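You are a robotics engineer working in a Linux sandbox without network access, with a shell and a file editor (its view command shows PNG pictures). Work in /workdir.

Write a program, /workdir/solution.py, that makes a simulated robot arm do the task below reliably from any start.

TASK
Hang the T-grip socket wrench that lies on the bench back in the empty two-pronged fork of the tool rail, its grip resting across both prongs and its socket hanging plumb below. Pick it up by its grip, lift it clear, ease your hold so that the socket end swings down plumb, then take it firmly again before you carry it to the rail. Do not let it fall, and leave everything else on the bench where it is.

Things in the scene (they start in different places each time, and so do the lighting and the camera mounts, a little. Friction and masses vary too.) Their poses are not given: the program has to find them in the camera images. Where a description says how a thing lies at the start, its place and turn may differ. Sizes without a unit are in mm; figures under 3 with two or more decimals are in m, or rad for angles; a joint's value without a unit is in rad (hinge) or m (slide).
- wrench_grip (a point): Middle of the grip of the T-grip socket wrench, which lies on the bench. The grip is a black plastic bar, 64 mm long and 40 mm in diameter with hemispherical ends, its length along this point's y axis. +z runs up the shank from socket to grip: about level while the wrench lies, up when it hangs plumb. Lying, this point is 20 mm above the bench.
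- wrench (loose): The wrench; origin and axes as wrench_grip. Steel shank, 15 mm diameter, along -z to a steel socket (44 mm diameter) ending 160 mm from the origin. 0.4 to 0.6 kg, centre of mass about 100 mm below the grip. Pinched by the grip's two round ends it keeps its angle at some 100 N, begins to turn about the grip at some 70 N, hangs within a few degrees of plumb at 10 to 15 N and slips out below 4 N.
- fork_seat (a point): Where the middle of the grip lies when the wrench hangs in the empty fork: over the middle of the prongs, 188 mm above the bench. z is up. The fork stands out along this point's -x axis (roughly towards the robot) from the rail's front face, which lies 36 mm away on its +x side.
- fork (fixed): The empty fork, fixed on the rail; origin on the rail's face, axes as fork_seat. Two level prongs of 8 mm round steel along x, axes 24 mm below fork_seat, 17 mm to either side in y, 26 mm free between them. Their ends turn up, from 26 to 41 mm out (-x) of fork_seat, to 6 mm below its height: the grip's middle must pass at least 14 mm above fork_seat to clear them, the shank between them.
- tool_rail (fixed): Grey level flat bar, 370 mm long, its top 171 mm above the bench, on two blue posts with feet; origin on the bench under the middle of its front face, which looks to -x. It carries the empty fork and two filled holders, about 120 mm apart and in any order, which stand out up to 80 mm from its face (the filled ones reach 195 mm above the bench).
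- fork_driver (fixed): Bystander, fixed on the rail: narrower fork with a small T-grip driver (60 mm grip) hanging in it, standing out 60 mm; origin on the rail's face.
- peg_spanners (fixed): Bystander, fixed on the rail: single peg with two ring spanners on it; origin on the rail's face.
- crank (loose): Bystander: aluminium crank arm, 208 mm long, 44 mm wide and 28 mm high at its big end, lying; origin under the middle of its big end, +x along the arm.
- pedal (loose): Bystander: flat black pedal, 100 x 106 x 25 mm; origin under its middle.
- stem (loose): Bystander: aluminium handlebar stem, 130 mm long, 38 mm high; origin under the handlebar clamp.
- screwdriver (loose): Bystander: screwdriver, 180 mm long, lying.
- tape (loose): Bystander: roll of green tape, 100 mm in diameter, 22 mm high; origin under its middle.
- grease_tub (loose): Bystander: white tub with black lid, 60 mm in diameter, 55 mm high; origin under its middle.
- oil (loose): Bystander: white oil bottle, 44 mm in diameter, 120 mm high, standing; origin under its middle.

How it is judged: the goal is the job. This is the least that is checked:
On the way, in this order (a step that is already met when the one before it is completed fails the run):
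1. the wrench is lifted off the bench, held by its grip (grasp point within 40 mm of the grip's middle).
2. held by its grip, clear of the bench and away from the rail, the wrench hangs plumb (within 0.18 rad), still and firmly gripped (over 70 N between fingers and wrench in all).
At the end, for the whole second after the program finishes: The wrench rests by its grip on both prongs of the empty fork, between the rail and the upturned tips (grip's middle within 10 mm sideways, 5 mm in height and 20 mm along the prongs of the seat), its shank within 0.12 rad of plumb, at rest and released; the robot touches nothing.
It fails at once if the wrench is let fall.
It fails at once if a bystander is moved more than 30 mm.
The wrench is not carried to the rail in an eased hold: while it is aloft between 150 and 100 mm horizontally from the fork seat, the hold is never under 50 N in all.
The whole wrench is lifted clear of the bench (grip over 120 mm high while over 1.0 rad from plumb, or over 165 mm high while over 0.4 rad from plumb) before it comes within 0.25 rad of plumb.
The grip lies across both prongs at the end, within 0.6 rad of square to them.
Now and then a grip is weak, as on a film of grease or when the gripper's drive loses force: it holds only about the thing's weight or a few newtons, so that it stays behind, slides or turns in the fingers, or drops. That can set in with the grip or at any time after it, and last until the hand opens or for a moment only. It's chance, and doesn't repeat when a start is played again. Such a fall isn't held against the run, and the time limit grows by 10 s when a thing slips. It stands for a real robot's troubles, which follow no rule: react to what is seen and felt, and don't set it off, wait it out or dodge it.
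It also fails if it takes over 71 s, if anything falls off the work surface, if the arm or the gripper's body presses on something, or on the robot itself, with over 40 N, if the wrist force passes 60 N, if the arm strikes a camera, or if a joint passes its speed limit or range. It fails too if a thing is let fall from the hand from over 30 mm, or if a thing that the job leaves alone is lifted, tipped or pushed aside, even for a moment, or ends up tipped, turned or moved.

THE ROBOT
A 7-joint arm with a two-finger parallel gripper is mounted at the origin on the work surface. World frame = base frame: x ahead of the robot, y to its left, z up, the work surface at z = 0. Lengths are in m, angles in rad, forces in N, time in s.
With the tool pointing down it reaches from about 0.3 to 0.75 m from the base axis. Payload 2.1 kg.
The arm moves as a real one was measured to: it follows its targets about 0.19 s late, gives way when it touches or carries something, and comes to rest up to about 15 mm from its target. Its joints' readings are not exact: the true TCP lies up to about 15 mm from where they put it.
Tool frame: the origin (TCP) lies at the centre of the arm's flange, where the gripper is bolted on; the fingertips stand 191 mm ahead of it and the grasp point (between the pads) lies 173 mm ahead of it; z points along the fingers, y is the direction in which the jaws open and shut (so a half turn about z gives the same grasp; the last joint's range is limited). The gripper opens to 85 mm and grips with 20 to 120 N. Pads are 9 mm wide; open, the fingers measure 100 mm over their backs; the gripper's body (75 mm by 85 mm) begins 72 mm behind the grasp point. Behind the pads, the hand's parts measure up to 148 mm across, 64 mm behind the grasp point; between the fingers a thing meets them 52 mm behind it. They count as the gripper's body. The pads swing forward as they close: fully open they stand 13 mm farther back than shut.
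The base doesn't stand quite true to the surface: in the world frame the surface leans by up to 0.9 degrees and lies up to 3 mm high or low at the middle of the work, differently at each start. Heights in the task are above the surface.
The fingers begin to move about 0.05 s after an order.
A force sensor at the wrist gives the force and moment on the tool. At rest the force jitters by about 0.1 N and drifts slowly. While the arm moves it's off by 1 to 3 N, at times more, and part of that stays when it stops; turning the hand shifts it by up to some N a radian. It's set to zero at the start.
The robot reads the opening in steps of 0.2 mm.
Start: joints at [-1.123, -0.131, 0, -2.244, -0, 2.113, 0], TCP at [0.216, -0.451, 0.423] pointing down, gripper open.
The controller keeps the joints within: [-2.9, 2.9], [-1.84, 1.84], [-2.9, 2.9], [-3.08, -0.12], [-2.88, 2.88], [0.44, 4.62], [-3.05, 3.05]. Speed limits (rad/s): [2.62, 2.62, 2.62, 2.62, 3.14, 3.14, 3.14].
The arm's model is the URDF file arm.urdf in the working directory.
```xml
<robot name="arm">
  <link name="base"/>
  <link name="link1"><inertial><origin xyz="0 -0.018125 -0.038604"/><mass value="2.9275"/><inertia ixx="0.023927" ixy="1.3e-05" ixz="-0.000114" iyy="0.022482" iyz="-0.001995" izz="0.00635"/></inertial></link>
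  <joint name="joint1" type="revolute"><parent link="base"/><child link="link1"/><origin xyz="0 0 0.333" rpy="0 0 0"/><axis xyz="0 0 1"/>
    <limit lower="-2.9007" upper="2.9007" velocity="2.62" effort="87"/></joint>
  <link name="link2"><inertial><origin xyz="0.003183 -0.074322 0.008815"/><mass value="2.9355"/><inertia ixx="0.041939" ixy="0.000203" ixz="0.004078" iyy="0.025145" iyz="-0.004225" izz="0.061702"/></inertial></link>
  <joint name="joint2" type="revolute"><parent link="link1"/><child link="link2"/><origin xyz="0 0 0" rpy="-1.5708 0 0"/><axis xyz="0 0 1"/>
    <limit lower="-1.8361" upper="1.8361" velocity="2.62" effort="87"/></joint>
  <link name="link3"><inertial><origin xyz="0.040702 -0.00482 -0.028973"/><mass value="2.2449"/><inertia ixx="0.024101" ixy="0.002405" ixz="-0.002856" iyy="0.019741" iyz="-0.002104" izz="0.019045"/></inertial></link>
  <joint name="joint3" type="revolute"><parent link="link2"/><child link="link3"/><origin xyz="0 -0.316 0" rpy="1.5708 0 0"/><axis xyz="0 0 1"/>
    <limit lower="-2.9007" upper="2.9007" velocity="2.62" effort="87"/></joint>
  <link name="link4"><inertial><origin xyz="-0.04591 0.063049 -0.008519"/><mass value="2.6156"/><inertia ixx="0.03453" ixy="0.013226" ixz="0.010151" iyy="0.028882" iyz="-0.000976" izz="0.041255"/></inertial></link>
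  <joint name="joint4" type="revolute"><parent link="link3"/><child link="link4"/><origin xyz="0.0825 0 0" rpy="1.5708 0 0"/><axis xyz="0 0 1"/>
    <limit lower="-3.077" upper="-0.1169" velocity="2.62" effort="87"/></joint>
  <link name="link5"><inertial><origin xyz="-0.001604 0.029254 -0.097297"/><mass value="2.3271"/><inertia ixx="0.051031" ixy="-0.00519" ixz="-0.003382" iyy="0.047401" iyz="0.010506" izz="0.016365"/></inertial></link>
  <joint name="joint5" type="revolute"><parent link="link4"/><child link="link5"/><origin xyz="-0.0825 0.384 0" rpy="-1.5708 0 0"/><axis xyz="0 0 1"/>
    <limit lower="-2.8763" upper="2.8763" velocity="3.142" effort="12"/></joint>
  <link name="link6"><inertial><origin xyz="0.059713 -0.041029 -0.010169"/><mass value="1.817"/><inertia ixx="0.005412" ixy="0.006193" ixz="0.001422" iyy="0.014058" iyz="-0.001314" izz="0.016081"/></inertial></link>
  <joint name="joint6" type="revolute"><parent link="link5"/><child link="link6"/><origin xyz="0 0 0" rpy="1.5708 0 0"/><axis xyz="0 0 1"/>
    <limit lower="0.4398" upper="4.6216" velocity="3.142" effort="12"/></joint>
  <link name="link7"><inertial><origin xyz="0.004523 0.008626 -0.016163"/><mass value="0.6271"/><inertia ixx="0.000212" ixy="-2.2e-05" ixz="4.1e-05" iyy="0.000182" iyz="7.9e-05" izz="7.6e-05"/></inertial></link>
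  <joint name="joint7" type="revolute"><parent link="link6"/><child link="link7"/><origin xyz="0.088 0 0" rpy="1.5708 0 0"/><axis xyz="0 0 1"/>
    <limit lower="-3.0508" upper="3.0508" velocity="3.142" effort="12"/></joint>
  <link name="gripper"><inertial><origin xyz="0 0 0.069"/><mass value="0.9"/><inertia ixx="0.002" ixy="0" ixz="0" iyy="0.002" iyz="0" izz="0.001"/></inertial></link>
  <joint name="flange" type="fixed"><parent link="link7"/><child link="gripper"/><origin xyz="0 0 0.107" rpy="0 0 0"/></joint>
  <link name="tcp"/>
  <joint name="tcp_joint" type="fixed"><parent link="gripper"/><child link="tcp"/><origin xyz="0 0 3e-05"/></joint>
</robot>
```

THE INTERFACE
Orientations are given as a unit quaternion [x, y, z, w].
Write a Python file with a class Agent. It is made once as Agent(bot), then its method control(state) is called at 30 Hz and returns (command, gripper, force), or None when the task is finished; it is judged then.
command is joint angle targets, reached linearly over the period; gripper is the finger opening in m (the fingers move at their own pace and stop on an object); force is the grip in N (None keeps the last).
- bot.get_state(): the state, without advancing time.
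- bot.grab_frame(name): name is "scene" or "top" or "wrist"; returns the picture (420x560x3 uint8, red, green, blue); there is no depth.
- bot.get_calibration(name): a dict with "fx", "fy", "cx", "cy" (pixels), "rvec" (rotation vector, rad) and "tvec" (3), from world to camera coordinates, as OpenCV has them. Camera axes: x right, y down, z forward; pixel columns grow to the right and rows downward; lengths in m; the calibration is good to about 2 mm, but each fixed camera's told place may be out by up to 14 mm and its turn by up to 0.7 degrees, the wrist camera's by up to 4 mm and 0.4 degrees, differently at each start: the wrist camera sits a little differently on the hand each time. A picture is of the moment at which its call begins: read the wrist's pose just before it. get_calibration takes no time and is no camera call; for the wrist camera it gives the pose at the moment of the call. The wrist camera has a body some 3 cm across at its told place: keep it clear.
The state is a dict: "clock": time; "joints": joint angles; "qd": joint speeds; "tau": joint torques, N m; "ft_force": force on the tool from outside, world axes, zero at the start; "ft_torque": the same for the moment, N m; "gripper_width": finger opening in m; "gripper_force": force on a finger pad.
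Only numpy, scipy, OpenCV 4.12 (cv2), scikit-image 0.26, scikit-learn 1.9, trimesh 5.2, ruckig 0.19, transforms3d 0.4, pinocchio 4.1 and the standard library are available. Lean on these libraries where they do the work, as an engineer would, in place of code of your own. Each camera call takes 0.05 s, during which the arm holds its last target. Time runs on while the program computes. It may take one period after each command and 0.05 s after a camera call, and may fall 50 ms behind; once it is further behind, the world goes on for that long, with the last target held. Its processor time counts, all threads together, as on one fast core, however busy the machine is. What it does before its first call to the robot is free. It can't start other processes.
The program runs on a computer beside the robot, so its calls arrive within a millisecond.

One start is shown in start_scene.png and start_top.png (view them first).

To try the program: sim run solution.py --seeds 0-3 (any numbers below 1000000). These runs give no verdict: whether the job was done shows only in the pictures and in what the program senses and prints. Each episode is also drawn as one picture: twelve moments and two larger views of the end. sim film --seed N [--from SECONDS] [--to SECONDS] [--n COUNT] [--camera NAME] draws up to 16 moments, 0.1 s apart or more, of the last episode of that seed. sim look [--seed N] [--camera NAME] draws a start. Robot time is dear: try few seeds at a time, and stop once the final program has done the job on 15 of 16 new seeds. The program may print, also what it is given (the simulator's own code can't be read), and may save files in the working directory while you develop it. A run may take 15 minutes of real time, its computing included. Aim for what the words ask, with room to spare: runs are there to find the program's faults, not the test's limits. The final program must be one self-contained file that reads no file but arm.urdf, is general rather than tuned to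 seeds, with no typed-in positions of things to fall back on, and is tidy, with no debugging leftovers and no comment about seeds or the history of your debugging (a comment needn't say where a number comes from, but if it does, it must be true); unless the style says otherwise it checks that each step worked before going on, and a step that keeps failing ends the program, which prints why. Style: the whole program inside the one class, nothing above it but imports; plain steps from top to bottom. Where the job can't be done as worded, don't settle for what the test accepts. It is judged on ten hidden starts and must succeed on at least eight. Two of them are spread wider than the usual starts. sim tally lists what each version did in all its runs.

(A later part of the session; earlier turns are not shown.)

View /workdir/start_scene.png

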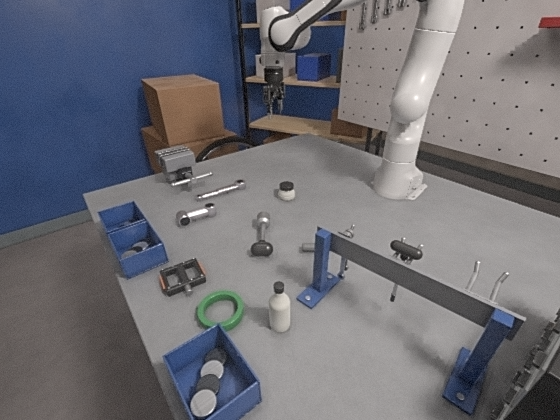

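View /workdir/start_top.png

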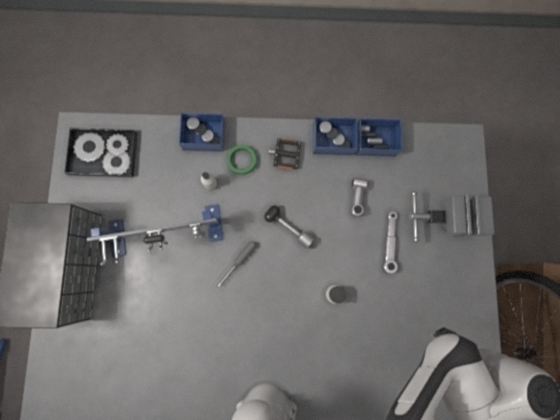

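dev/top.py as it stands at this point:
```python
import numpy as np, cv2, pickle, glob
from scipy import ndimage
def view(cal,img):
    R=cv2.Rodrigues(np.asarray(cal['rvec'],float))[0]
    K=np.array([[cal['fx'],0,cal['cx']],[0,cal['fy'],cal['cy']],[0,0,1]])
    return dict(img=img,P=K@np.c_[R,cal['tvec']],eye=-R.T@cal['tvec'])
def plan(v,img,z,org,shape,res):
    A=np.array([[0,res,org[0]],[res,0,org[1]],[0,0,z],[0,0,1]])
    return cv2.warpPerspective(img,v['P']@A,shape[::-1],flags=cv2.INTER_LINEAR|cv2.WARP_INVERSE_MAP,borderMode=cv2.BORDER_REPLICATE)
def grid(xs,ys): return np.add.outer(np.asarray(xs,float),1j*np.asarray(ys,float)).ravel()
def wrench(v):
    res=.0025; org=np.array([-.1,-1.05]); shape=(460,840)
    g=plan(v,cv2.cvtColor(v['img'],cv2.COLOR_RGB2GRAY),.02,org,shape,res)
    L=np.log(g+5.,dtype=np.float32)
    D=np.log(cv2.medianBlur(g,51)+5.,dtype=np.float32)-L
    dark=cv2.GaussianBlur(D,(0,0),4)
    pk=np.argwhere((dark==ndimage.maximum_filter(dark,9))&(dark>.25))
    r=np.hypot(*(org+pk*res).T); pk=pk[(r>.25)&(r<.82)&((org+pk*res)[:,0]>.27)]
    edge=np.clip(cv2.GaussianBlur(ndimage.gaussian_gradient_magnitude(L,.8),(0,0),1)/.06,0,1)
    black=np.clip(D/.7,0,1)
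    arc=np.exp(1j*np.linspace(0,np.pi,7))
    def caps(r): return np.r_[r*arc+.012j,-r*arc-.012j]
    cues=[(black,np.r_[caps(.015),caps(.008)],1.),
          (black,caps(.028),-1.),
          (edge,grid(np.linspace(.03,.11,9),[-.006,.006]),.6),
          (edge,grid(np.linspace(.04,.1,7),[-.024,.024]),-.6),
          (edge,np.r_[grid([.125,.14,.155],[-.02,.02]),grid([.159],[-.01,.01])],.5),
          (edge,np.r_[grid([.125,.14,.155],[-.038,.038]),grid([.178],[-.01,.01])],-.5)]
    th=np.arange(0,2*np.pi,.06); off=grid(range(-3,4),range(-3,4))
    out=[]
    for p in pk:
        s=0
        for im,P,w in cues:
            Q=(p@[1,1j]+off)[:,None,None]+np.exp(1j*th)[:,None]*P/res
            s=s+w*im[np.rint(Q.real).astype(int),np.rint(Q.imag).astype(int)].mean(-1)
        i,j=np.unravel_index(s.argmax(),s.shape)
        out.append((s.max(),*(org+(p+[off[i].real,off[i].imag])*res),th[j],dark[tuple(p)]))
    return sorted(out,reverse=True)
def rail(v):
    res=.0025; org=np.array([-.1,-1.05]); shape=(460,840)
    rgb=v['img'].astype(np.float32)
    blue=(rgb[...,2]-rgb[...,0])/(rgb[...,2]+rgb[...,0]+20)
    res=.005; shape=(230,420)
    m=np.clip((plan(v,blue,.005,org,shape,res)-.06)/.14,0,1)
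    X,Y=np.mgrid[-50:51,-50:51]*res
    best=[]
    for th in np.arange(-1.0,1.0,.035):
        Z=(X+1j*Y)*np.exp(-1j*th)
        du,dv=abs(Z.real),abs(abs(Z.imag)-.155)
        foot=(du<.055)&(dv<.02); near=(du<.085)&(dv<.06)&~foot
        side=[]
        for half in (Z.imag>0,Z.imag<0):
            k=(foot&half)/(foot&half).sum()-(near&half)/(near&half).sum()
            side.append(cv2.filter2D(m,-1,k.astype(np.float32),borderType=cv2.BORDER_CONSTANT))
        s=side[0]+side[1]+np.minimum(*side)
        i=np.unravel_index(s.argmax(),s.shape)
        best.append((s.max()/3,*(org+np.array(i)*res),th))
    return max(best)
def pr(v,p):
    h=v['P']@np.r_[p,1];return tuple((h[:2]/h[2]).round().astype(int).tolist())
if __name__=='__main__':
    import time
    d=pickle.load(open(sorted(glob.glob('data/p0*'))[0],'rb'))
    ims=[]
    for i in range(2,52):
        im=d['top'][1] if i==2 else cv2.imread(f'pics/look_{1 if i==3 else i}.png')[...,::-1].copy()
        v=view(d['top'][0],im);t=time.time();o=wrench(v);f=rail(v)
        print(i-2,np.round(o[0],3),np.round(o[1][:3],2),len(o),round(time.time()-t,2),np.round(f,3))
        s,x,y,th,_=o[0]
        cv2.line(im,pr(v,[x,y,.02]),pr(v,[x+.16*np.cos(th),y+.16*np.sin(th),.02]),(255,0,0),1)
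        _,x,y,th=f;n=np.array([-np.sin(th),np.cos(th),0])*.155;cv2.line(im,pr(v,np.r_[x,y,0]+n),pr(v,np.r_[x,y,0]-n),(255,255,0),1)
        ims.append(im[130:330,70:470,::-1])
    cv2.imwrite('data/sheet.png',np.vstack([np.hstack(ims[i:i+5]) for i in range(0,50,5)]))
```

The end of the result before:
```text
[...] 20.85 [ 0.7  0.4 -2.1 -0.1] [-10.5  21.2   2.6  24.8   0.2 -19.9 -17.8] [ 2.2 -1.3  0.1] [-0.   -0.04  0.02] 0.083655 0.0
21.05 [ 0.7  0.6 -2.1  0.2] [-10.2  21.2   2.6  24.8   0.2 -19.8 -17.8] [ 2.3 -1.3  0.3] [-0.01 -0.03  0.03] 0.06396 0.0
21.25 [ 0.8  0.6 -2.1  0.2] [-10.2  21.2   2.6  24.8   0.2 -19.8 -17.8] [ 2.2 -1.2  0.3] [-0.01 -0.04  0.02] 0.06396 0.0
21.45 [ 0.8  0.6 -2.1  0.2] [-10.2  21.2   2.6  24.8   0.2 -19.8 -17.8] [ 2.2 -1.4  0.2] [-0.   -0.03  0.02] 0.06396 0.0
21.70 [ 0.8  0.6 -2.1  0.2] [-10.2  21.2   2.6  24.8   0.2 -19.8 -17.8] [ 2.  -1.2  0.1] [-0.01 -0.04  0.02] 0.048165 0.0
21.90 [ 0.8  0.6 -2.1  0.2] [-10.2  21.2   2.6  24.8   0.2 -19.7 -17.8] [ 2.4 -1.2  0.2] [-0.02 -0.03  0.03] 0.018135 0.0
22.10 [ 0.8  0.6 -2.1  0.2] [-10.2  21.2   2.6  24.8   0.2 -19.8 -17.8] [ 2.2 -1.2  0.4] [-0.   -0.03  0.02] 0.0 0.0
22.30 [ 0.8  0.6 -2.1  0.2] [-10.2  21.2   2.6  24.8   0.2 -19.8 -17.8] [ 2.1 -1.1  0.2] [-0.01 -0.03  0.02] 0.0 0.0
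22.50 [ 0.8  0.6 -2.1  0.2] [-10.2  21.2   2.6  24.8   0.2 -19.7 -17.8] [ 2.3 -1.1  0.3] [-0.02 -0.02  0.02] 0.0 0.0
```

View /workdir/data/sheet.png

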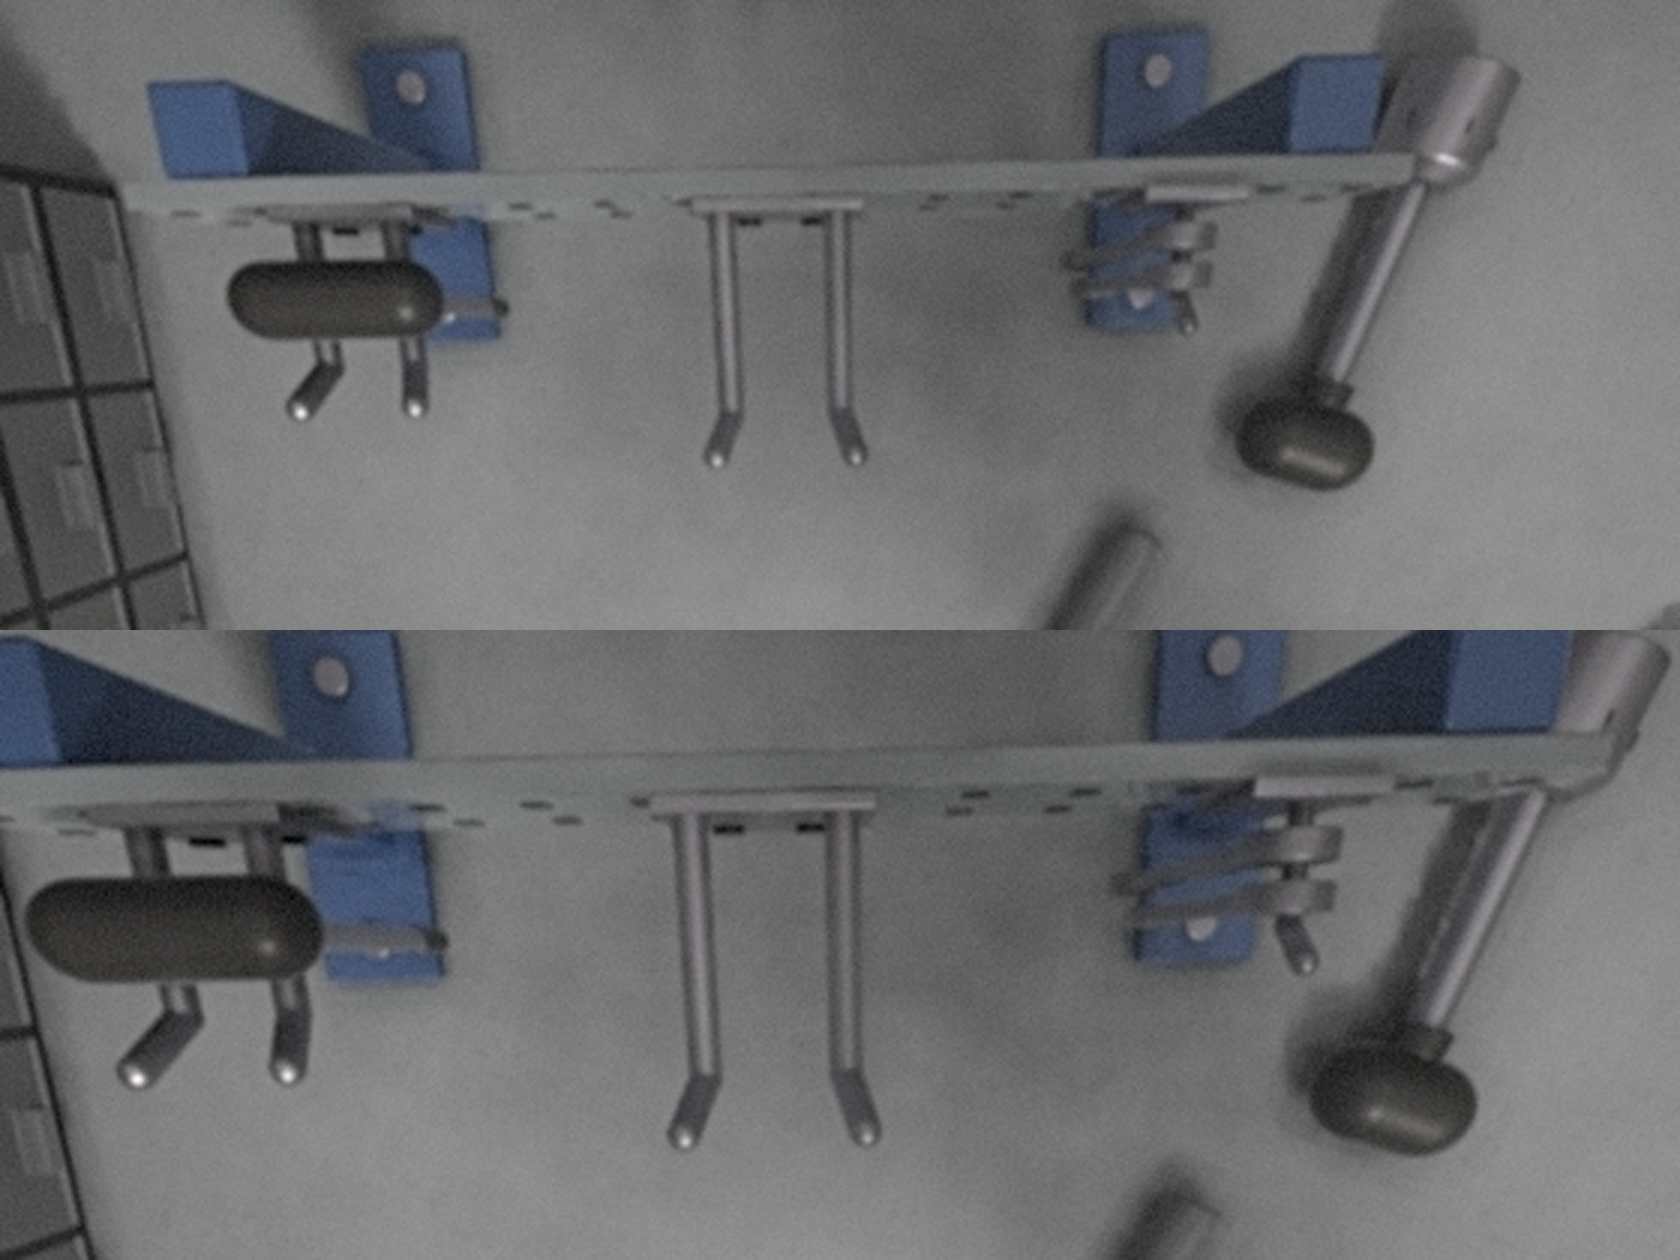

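```bash
cd /workdir; cat > dev/ident.py <<'E'
import pickle,numpy as np,sys
from scipy.optimize import least_squares
np.set_printoptions(precision=4,suppress=True,linewidth=200)
log,sh=pickle.load(open('data/p1_s4.pkl','rb'))
t=np.array([l['clock'] for l in log]);Q=np.array([l['joints'] for l in log]);C=np.array([l['cmd'] for l in log]);V=np.array([l['qd'] for l in log])
for j in range(7):
    v=V[:,j];a=np.gradient(v,t)
    m=abs(v)>.015
    if m.sum()<10: continue
    for d in [0,.033,.066,.1]:
        e=np.interp(t-d,t+1/30,C[:,j])-Q[:,j]
        A=np.c_[v,a,np.sign(v),np.ones_like(v)][m]
        x,res,_,_=np.linalg.lstsq(A,e[m],rcond=None)
        print(j+1,d,x,np.sqrt(res/m.sum()))
E
python dev/ident.py
```

```text
1 0 [0.175  0.0141 0.0134 0.0039] [0.0043]
1 0.033 [0.1445 0.0088 0.0125 0.0033] [0.0042]
1 0.066 [0.113  0.0045 0.0119 0.0029] [0.0044]
1 0.1 [0.0799 0.0011 0.0116 0.0027] [0.0046]
2 0 [ 0.2444  0.0312  0.016  -0.0153] [0.011]
2 0.033 [ 0.2216  0.0236  0.0151 -0.0154] [0.0102]
2 0.066 [ 0.1961  0.0165  0.0144 -0.0155] [0.0097]
2 0.1 [ 0.1675  0.0101  0.0138 -0.0156] [0.0095]
3 0 [-0.8103  0.0347  0.0248 -0.004 ] [0.0122]
3 0.033 [-0.8062  0.0335  0.0244 -0.0039] [0.0119]
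3 0.066 [-0.8019  0.0323  0.024  -0.0039] [0.0116]
3 0.1 [-0.7973  0.0312  0.0235 -0.0038] [0.0113]
4 0 [0.2361 0.0227 0.0216 0.0006] [0.012]
4 0.033 [0.2104 0.0155 0.0208 0.0003] [0.0117]
4 0.066 [ 0.1823  0.0089  0.0202 -0.    ] [0.0115]
4 0.1 [ 0.1512  0.003   0.0196 -0.0003] [0.0116]
6 0 [0.164  0.0134 0.0233 0.0026] [0.0075]
6 0.033 [0.1354 0.009  0.0233 0.0026] [0.0076]
6 0.066 [0.1054 0.0052 0.0232 0.0026] [0.0078]
6 0.1 [0.0731 0.0019 0.0231 0.0025] [0.008]
7 0 [0.2562 0.013  0.0026 0.0112] [0.058]
7 0.033 [0.2247 0.0074 0.0019 0.0111] [0.0564]
7 0.066 [0.1924 0.0026 0.0016 0.011 ] [0.0557]
7 0.1 [ 0.1584 -0.0016  0.0016  0.011 ] [0.0557]
```

```bash
cd /workdir; cat > dev/ctl.py <<'E'
import numpy as np, itertools
rng=np.random.default_rng(0)
N=300
M=rng.uniform(.007,.024,N);D=.1+M*rng.uniform(3.5,6,N);f=rng.uniform(.010,.027,N);g=rng.uniform(-.015,.015,N);amp=rng.choice([.003,.01,.05,.2,.6],N)*rng.choice([-1,1],N)
fh=f*rng.uniform(.7,1.2,N)
def sim(kp,ki,ff,e0,dl=.04):
    q=np.zeros(N);v=q.copy();z=rng.uniform(-1,1,N);I=f*z+g;m1=q.copy();m2=q.copy();hist=[I.copy()]*3;dt=1/600
    I=g+rng.uniform(-1,1,N)*.008
    out=[];prev=0;line=[hist[0]]*int(dl/dt)
    for k in range(100):
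        u=min(1,(k+1)/36);r=amp*u**3*(10-15*u+6*u*u)
        m1+=(r-m1)*.27;m2+=(m1-m2)*.27
        e=m2-q
        I=I+ki/30*np.clip(e,-.006,.006)
        c=r+I+np.clip(kp*e,-.04,.04)+ff*fh*np.tanh((m1-m2+e)/e0)
        for i in range(20):
            line.append(hist[-1]+(c-hist[-1])*(i+1)/20);cc=line.pop(0)
            v+=dt*((cc-q-g)-D*v-f*z-np.where(abs(z)<1,.5*v,0))/M*.999 if False else 0
            F=(cc-q-g)-f*z; dd=D+np.where(abs(z)<.999,.4,0)
            v=(v+dt*F/M)/(1+dt*dd/M);q=q+v*dt;z=np.clip(z+v*dt/.0012,-1,1)
        hist.append(c);out.append(q-amp)
    o=abs(np.array(out))*1000
    return [np.percentile(o[k],90).round(1) for k in (48,54,60,72)]+[np.percentile(o[72:].max(0),98).round(1)]
print(sim(0,2.4,0,1))
for kp,ki,ff,e0 in itertools.product([.5,1,2],[1.5,4,7],[0,.5,.8],[.003]):
    print(kp,ki,ff,e0,*sim(kp,ki,ff,e0))
E
python dev/ctl.py
```

```text
[np.float64(9.4), np.float64(9.0), np.float64(7.5), np.float64(5.0), np.float64(11.5)]
0.5 1.5 0 0.003 9.5 8.9 8.5 6.5 8.6
0.5 1.5 0.5 0.003 5.3 4.7 4.2 3.3 6.2
0.5 1.5 0.8 0.003 3.8 3.5 3.3 3.0 4.7
0.5 4 0 0.003 6.9 5.9 5.5 4.0 8.7
0.5 4 0.5 0.003 7.1 6.5 6.0 3.3 6.1
0.5 4 0.8 0.003 6.8 5.9 4.3 2.1 3.3
0.5 7 0 0.003 12.6 12.0 10.9 3.9 10.3
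0.5 7 0.5 0.003 11.8 9.6 5.9 1.1 2.3
0.5 7 0.8 0.003 9.5 6.3 2.3 1.0 1.5
1 1.5 0 0.003 8.3 7.5 6.9 5.4 7.3
1 1.5 0.5 0.003 4.3 3.9 3.5 3.0 4.0
1 1.5 0.8 0.003 3.1 2.8 2.7 2.5 2.9
1 4 0 0.003 4.1 3.0 2.6 2.2 6.3
1 4 0.5 0.003 2.9 2.5 2.2 1.9 3.5
1 4 0.8 0.003 2.3 2.1 1.9 1.7 3.0
1 7 0 0.003 5.1 4.7 4.2 1.8 4.5
1 7 0.5 0.003 3.8 3.1 2.5 1.1 2.0
1 7 0.8 0.003 2.7 2.3 1.8 1.2 1.8
2 1.5 0 0.003 5.6 4.9 4.6 3.7 4.5
2 1.5 0.5 0.003 3.7 3.0 2.9 2.7 3.2
2 1.5 0.8 0.003 2.9 2.7 2.5 2.3 2.6
2 4 0 0.003 2.9 2.4 2.0 1.7 4.1
2 4 0.5 0.003 2.1 1.8 1.7 1.5 2.2
2 4 0.8 0.003 2.0 1.7 1.6 1.4 2.4
2 7 0 0.003 2.6 2.2 2.1 1.5 3.1
2 7 0.5 0.003 1.8 1.4 1.3 1.1 1.7
2 7 0.8 0.003 1.8 1.6 1.3 1.1 2.2
```

```bash
cd /workdir; python - <<'E'
import pickle,cv2,numpy as np,sys
sys.path.insert(0,'dev'); from top import *
np.set_printoptions(precision=4,suppress=True,linewidth=200)
log,sh=pickle.load(open('data/p1_s4.pkl','rb'))
v1=view(sh[3][2],sh[3][3]);v2=view(sh[4][2],sh[4][3])
def tri(a,b):
    a=(np.array(a)+.5)/3-.5;b=(np.array(b)-[0,630]+.5)/3-.5
    X=cv2.triangulatePoints(v1['P'],v2['P'],a,b)[:,0];return X[:3]/X[3]
def bp(a,z):
    a=(np.array(a)+.5)/3-.5;d=np.linalg.solve(v1['P'][:,:3],np.r_[a,1]);return v1['eye']+d*(z-v1['eye'][2])/d[2]
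print('tips',tri((716,460),(683,1136)),tri((856,456),(867,1132)))
print('post',tri((228,82),(33,642)),tri((1288,152),(1443,732)),tri((1373,150),(1560,728)))
print('foot',tri((499,338),(444,977)),tri((1090,330),(1135,963)))
print('bolt',tri((411,87),(331,678)),tri((1157,69),(1224,657)))
for n,p,z in [('tipL',(716,460),.182),('tipR',(856,456),.182),('bendL',(730,412),.164),('bendR',(840,410),.164),('rootL',(721,211),.164),('rootR',(835,208),.164),('postL',(150,84),.171),('',(228,82),.171),('',(247,174),.171),('postR',(1303,57),.171),('',(1383,55),.171),('',(1373,150),.171),('footL',(363,50),.008),('',(464,48),.008),('',(499,338),.008),('footR',(1106,33),.008),('',(1208,31),.008),('',(1090,330),.008),('bar',(1415,155),.171),('',(1412,182),.171),('',(120,184),.171),('drv',(228,298),.18),('',(442,298),.18),('peg',(1187,325),.175)]: print(n,bp(p,z))
E
```

```text
tips [0.5012 0.2792 0.1841] [0.5023 0.2363 0.185 ]
post [0.6067 0.4166 0.1695] [0.5873 0.1126 0.1758] [0.5871 0.0907 0.1803]
foot [0.5345 0.4025 0.0035] [ 0.5385  0.113  -0.0251]
bolt [0.6384 0.4253 0.0157] [0.6471 0.1002 0.0061]
tipL [0.5008 0.2793 0.182 ]
tipR [0.5019 0.2362 0.182 ]
bendL [0.5137 0.2764 0.164 ]
bendR [0.5143 0.241  0.164 ]
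rootL [0.5733 0.2771 0.164 ]
rootR [0.5741 0.2425 0.164 ]
postL [0.6062 0.4379 0.171 ]
 [0.6066 0.4156 0.171 ]
 [0.5827 0.4147 0.171 ]
postR [0.6126 0.1098 0.171 ]
 [0.613  0.0872 0.171 ]
 [0.5887 0.0859 0.171 ]
footL [0.6547 0.447  0.008 ]
 [0.6554 0.4031 0.008 ]
 [0.5349 0.401  0.008 ]
footR [0.6608 0.1246 0.008 ]
 [0.6615 0.0805 0.008 ]
 [0.5381 0.1216 0.008 ]
bar [0.5873 0.0734 0.171 ]
 [0.5801 0.0729 0.171 ]
 [0.5801 0.4524 0.171 ]
drv [0.5482 0.4215 0.18  ]
 [0.5481 0.3584 0.18  ]
peg [0.5402 0.1361 0.175 ]
```

```bash
cd /workdir; cat > dev/core.txt <<'E'
    # ------------------------------------------------------------------ vision

    def look(self, camera="wrist"):
        """Take a picture, with its projection matrix and the hand's turn."""
        told = self.bot.get_calibration(camera)
        image = self.bot.grab_frame(camera)
        rotation = cv2.Rodrigues(np.asarray(told["rvec"], float))[0]
        lens = np.array([[told["fx"], 0, told["cx"]], [0, told["fy"], told["cy"]], [0, 0, 1]])
        return SimpleNamespace(
            image=image, grey=image.mean(axis=2, dtype=np.float32),
            matrix=lens @ np.c_[rotation, told["tvec"]], eye=-rotation.T @ told["tvec"],
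            hand=self.hand_pose(), on_wrist=camera == "wrist")

    def project(self, view, points, mount=None):
        """Pixels of world points, allowing for the wrist camera's measured offset."""
        if view.on_wrist:
            mount = self.mount if mount is None else mount
            points = points - self.place([0, 0, 0, view.hand[3]], np.r_[mount, 0])
        scaled = points @ view.matrix[:, :3].T + view.matrix[:, 3]
        return scaled[..., :2] / scaled[..., 2:]

    @staticmethod
    def place(pose, points):
        """World positions of points given in the frame of pose = (x, y, z, yaw)."""
        c, s = np.cos(pose[3]), np.sin(pose[3])
        return np.asarray(points) @ np.array([[c, s, 0], [-s, c, 0], [0, 0, 1]]) + pose[:3]

    def relative(self, pose, points):
        """The inverse of place."""
        return self.place([0, 0, 0, -pose[3]], np.asarray(points) - pose[:3])

    @staticmethod
    def grid(*axes):
        return np.stack(np.meshgrid(*axes, indexing="ij"), -1).reshape(-1, len(axes))

    @staticmethod
    def sample(image, pixels):
        return ndimage.map_coordinates(image, [pixels[..., 1], pixels[..., 0]], order=1, mode="nearest")

    def plan_view(self, view, image, height):
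        """Resample an image onto the level plane at this height; rows run along x."""
        (x0, y0), cell = self.PLAN_CORNER, self.PLAN_CELL
        plane = np.array([[0, cell, x0], [cell, 0, y0], [0, 0, height], [0, 0, 1]])
        return cv2.warpPerspective(image, view.matrix @ plane, self.PLAN_SHAPE[::-1],
                                   flags=cv2.INTER_LINEAR | cv2.WARP_INVERSE_MAP,
                                   borderMode=cv2.BORDER_REPLICATE)

    def spot_rail(self, view):
        """Rough pose of the rail from its two blue feet and posts, or None."""
        red, _, blue = view.image.astype(np.float32).transpose(2, 0, 1)
        blueness = np.clip(((blue - red) / (blue + red + 20) - 0.06) / 0.14, 0, 1)
        plan = self.plan_view(view, blueness, 0.005)
        spots = self.PLAN_CORNER + np.argwhere(plan[::3, ::3] > 0.5) * 3 * self.PLAN_CELL
        spots = spots[np.hypot(*spots.T) < 1.0]
        foot = self.grid([-0.09, -0.075, -0.015, 0, 0.015], [-0.014, 0, 0.014], [0.005])
        post = self.grid([-0.04], [0], [0.06, 0.11, 0.17])
        around = np.r_[self.grid([-0.118, 0.038], [-0.02, 0, 0.02], [0]),
                       self.grid([-0.09, -0.075, 0, 0.015], [-0.04, 0.04], [0])]
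        marks = np.r_[foot, post, around]
        weights = np.r_[np.full(18, 1 / 18), np.full(14, -1 / 14)]
        best, best_score = None, 0.3
        for yaw in np.arange(-1.0, 1.2, 0.03):
            turn = np.array([0, 0, 0, yaw])
            right = np.c_[spots, np.zeros(len(spots))]
            left = right + self.place(turn, [0, 0.32, 0])
            paired = self.sample(blueness, self.project(view, left)) > 0.5
            if not paired.any():
                continue
            scores = [self.sample(blueness, self.project(view, side[paired, None] + self.place(turn, marks)))
                      @ weights for side in (right, left)]
            score = (scores[0] + scores[1] + np.minimum(*scores)) / 3
            if score.max() > best_score:
                best_score = score.max()
                best = np.r_[right[paired][score.argmax()] + self.place(turn, [-0.06, 0.16, 0]), yaw]
        return best

    def spot_wrench(self, view, near=None):
        """Rough poses of things that look like the lying wrench, likeliest first.

        A pose is the grip's middle and the heading from there to the socket.
        """
        plan = self.plan_view(view, view.grey, self.GRIP_RADIUS).astype(np.uint8)
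        light = np.log(plan + np.float32(5))
        shade = np.log(cv2.medianBlur(plan, 51) + np.float32(5)) - light
        blob = cv2.GaussianBlur(shade, (0, 0), 4)
        cells = np.argwhere((blob == cv2.dilate(blob, np.ones((9, 9)))) & (blob > 0.25))
        spots = self.PLAN_CORNER + cells * self.PLAN_CELL
        wanted = (spots[:, 0] > 0.15) & (abs(np.hypot(*spots.T) - 0.54) < 0.27)
        if near is not None:
            wanted &= np.hypot(*(spots - near[:2]).T) < 0.07
        black = np.clip(shade / 0.7, 0, 1)
        edges = np.clip(cv2.GaussianBlur(ndimage.gaussian_gradient_magnitude(light, 0.8), (0, 0), 1) / 0.06, 0, 1)

        def capsule(radius):
            end = radius * np.exp(1j * np.linspace(0, np.pi, 7)) + 0.012j
            return np.r_[end, -end]

        def points(xs, ys):
            return self.grid(xs, ys) @ [1, 1j]

        socket = [0.125, 0.14, 0.155]
        cues = [(1.0, black, np.r_[capsule(0.015), capsule(0.008)]),
                (-1.0, black, capsule(0.028)),
                (0.6, edges, points(np.linspace(0.03, 0.11, 9), [-0.006, 0.006])),
                (-0.6, edges, points(np.linspace(0.04, 0.1, 7), [-0.024, 0.024])),
                (0.5, edges, np.r_[points(socket, [-0.02, 0.02]), points([0.159], [-0.01, 0.01])]),
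                (-0.5, edges, np.r_[points(socket, [-0.038, 0.038]), points([0.178], [-0.01, 0.01])])]
        headings = np.arange(-np.pi, np.pi, 0.06)
        shifts = self.grid(range(-3, 4), range(-3, 4))
        found = []
        for cell in cells[wanted]:
            score = 0
            for weight, image, marks in cues:
                turned = np.exp(1j * headings)[:, None] * marks / self.PLAN_CELL
                rows = np.rint(turned.real).astype(int) + (cell[0] + shifts[:, 0, None, None])
                columns = np.rint(turned.imag).astype(int) + (cell[1] + shifts[:, 1, None, None])
                score = score + weight * image[rows, columns].mean(axis=-1)
            i, j = np.unravel_index(score.argmax(), score.shape)
            spot = self.PLAN_CORNER + (cell + shifts[i]) * self.PLAN_CELL
            found.append((score.max(), np.r_[spot, self.GRIP_RADIUS, headings[j]]))
        return [pose for score, pose in sorted(found, key=lambda item: -item[0]) if score > 0.6]

    @staticmethod
    def rod_outline(eye, start, end, radius, count):
        """Points and outward normals on the two sides of a rod as seen from eye."""
        axis = np.subtract(end, start) / np.linalg.norm(np.subtract(end, start))
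        sight = (eye - start) - axis * ((eye - start) @ axis)
        lean = radius / np.linalg.norm(sight)
        sight /= np.linalg.norm(sight)
        normals = np.repeat([sight * lean + side * np.cross(axis, sight) * np.sqrt(1 - lean ** 2)
                             for side in (-1, 1)], count, axis=0)
        return np.c_[np.tile(np.linspace(start, end, count), (2, 1)) + radius * normals, normals]

    @staticmethod
    def cap_outline(eye, centre, outward, radius, count):
        """Points and outward normals on a hemispherical end as seen from eye."""
        sight = eye - centre
        lean = radius / np.linalg.norm(sight)
        sight /= np.linalg.norm(sight)
        across = np.cross(outward, sight) / np.linalg.norm(np.cross(outward, sight))
        angles = np.linspace(-1.5, 1.5, count)[:, None]
        rim = np.cos(angles) * np.cross(sight, across) + np.sin(angles) * across
        normals = sight * lean + rim * np.sqrt(1 - lean ** 2)
        return np.c_[centre + radius * normals, normals]

    def wrench_outline(self, eye):
        """Outline of the lying wrench; the last column is 1 where the inside is black."""
        grip = np.vstack([self.cap_outline(eye, np.array([0, 0.012 * side, 0]), [0, side, 0], self.GRIP_RADIUS, 30)
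                          for side in (-1, 1)])
        steel = np.r_[self.rod_outline(eye, [0.045, 0, 0], [0.105, 0, 0.001], 0.0075, 12),
                      self.rod_outline(eye, [0.128, 0, 0.002], [0.155, 0, 0.002], 0.022, 6)]
        return np.r_[np.c_[grip, np.ones(len(grip))], np.c_[steel, np.zeros(len(steel))]]

    def fork_outline(self, eye):
        """Outline of the empty fork about its seat."""
        parts = []
        for side in (-1, 1):
            root, bend = [0.029, 0.017 * side, -0.024], [-0.023, 0.017 * side, -0.024]
            foot, tip = np.array([-0.029, 0.0178 * side, -0.0204]), np.array([-0.041, 0.021 * side, -0.006])
            parts += [self.rod_outline(eye, root, bend, 0.004, 14), self.rod_outline(eye, foot, tip, 0.004, 5),
                      self.cap_outline(eye, tip, tip - foot, 0.004, 7)]
        steel = np.vstack(parts)
        return np.c_[steel, np.zeros(len(steel))]

    def outline_pixels(self, view, model, pose):
        """Pixels of an outline's points, and its outward directions in the picture."""
        pixels = self.project(view, self.place(pose, model[:, :3]))
        normals = self.project(view, self.place(pose, model[:, :3] + 0.001 * model[:, 3:6])) - pixels
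        return pixels, normals / np.linalg.norm(normals, axis=1, keepdims=True)

    def edge_strength(self, view, pixels, normals):
        """How plainly an edge with this normal passes each pixel, from -1 to 1."""
        if not hasattr(view, "slope"):
            light = np.log(view.grey + 5)
            view.slope = [ndimage.gaussian_filter(light, 0.9, order=order) for order in ((0, 1), (1, 0))]
        du, dv = (self.sample(slope, pixels) for slope in view.slope)
        across = abs(du * normals[..., 0] + dv * normals[..., 1])
        along = abs(du * normals[..., 1] - dv * normals[..., 0])
        return (across - along) / (across + along + 0.03)

    def spot_fork(self, view, guesses):
        """The one of these seat poses at which the picture shows the fork best."""
        middle = guesses.mean(axis=0)
        model = self.fork_outline(self.relative(middle, view.eye))
        _, normals = self.outline_pixels(view, model, middle)
        scores = np.zeros(len(guesses))
        for yaw in np.unique(guesses[:, 3]):
            same = guesses[:, 3] == yaw
            pixels = self.project(view, guesses[same, None, :3] + self.place([0, 0, 0, yaw], model[:, :3]))
            scores[same] = self.edge_strength(view, pixels, normals).mean(axis=1)
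        return guesses[scores.argmax()], scores.max()

    def match_edges(self, view, outline, pose, reach):
        """For each outline point in sight, the best edge within reach pixels along its normal."""
        model = outline(self.relative(pose, view.eye))
        pixels, normals = self.outline_pixels(view, model, pose)
        steps = np.arange(-reach - 0.5, reach + 0.6, 0.25)
        smooth = cv2.GaussianBlur(view.grey, (0, 0), 0.7)
        tangents = normals[:, None, ::-1] * [1, -1]
        profile = np.mean([self.sample(smooth, pixels[:, None] + steps[:, None] * normals[:, None] + side * tangents)
                           for side in (-1, 0, 1)], axis=0)
        rise = profile[:, 4:] - profile[:, :-4]
        rise = np.where(model[:, 6:] > 0, rise, abs(rise))
        steps = steps[2:-2]
        best = (rise * (1 - 0.4 * (steps / reach) ** 2)).argmax(axis=1)
        clear = rise[np.arange(len(best)), best] > 0.025 * profile.mean(axis=1)
        in_sight = (pixels > 4).all(axis=1) & (pixels < [view.grey.shape[1] - 5, self.HAND_ROW]).all(axis=1)
        use = in_sight & clear
        return SimpleNamespace(points=model[use, :3], normals=normals[use], black=model[use, 6] > 0,
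                               edges=(pixels + steps[best, None] * normals)[use], tried=in_sight.sum())

    def fit(self, views, outline, pose, reaches=(6, 3, 2), height_error=0.02, calibrate=False):
        """Refine a pose against the edges in the views.

        Returns it with the share of the outline that lies on an edge. With calibrate,
        the wrist camera's offset on the hand is fitted too.
        """
        start = np.r_[pose, self.mount]
        spread = np.array([0.05, 0.05, height_error, 0.5] + [0.02 if calibrate else 1e-6] * 2)
        values = start

        def misses(values):
            return np.concatenate([
                np.sum((self.project(view, self.place(values, match.points), values[4:]) - match.edges)
                       * match.normals, axis=1) for view, match in zip(views, matches)])

        for reach in reaches:
            matches = [self.match_edges(view, outline, values[:4], reach) for view in views]
            change = least_squares(lambda x: np.r_[misses(start + x * spread), x], (values - start) / spread,
                                   loss="cauchy", f_scale=reach / 4, max_nfev=12).x
            values = start + change * spread
            if calibrate:
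                self.mount = values[4:]
        return values[:4], np.sum(abs(misses(values)) < 1.0) / max(40, sum(match.tried for match in matches))
E
cat > dev/mk0.py <<'E'
head='''from types import SimpleNamespace
import cv2, numpy as np
from scipy import ndimage
from scipy.optimize import least_squares
class V:
    PLAN_CORNER=np.array([-.1,-1.05]); PLAN_CELL=.0025; PLAN_SHAPE=(460,840); GRIP_RADIUS=.02; HAND_ROW=340
    mount=np.zeros(2)
    def mk(s,cal,im,hand=None):
        s.bot=SimpleNamespace(get_calibration=lambda n:cal,grab_frame=lambda n:im); s.hand_pose=lambda:hand
        return s.look('top' if hand is None else 'wrist')
'''
exec(head+open('dev/core.txt').read())
E
cat > dev/t1.py <<'E'
exec(open('dev/mk0.py').read())
import pickle,glob,time
np.set_printoptions(precision=4,suppress=True,linewidth=200)
a=V()
log,sh=pickle.load(open('data/p1_s4.pkl','rb'))
vs={s[0]:a.mk(s[2],s[3],s[4] if s[0][0] in 'rw' else None) for s in sh}
t=time.time();r=a.spot_rail(vs['top']);print(r,time.time()-t)
for k in ['w0','w1','w2']:
    t=time.time();c=a.spot_wrench(vs[k],near=np.array([.47,.03]));p,q=a.fit([vs[k]],a.wrench_outline,c[0]);print(k,c[0],p,q,time.time()-t)
p,q=a.fit([vs['w0'],vs['w1']],a.wrench_outline,p,(10,6,3,2),calibrate=True);print(p,q,a.mount)
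for k in ['w0','w1','w2']: print(a.fit([vs[k]],a.wrench_outline,p))
t=time.time()
g=np.vstack([np.c_[a.place(r,a.grid(np.arange(-.076,.005,.004),np.arange(-.17,.17,.0015),[.188])),np.full(21*227,r[3]+d)] for d in (-.05,0,.05)])
p,s=a.spot_fork(vs['r1'],g);print(p,s,time.time()-t)
for k in ['r1','r2']: print(a.fit([vs[k]],a.fork_outline,p,(3,2,1.5)))
print(a.fit([vs['r1'],vs['r2']],a.fork_outline,p,(3,2,1.5)))
d=pickle.load(open(sorted(glob.glob('data/p0*'))[0],'rb'))
ims=[]
for i in range(2,52):
    im=cv2.imread('start_top.png' if i==2 else f'pics/look_{1 if i==3 else i}.png')[...,::-1].copy()
    v=a.mk(d['top'][0],im);r=a.spot_rail(v);w=a.spot_wrench(v)
    pr=lambda p,q:tuple(a.project(v,a.place(p,q)).round().astype(int).tolist())
    cv2.line(im,pr(w[0],[0,0,0]),pr(w[0],[.16,0,0]),(255,0,0),1)
    if r is not None: cv2.line(im,pr(r,[0,-.185,.17]),pr(r,[0,.185,.17]),(255,255,0),1)
    ims.append(im[130:330,70:470,::-1])
cv2.imwrite('data/sheet.png',np.vstack([np.hstack(ims[i:i+5]) for i in range(0,50,5)]))
E
python dev/t1.py
```

View /workdir/data/sheet.png

```text
[0.5568 0.2638 0.     0.02  ] 0.07876276969909668
w0 [ 0.4925  0.0225  0.02   -0.2616] [ 0.4869  0.0201  0.0215 -0.2091] 0.8111111111111111 0.0671396255493164
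w1 [0.5025 0.0225 0.02   0.8184] [ 0.5123  0.0157 -0.0124  0.8132] 0.4583333333333333 0.04693770408630371
w2 [0.5    0.0225 0.02   1.0584] [0.5082 0.0195 0.0079 1.0963] 0.4895833333333333 0.04399514198303223
[0.5086 0.0208 0.0102 1.0876] 0.46875 [0.001  0.0007]
(array([0.5081, 0.021 , 0.0089, 1.0786]), np.float64(0.4479166666666667))
(array([0.5077, 0.0214, 0.0137, 1.1208]), np.float64(0.4895833333333333))
(array([0.509 , 0.0202, 0.0093, 1.1108]), np.float64(0.4895833333333333))
[0.5409 0.2584 0.188  0.02  ] 0.47210206014608863 0.49821949005126953
(array([0.5426, 0.2592, 0.1839, 0.0392]), np.float64(0.9333333333333333))
(array([0.5425, 0.2581, 0.1948, 0.0249]), np.float64(0.9555555555555556))
(array([0.5424, 0.259 , 0.1884, 0.0371]), np.float64(0.8611111111111112))
```

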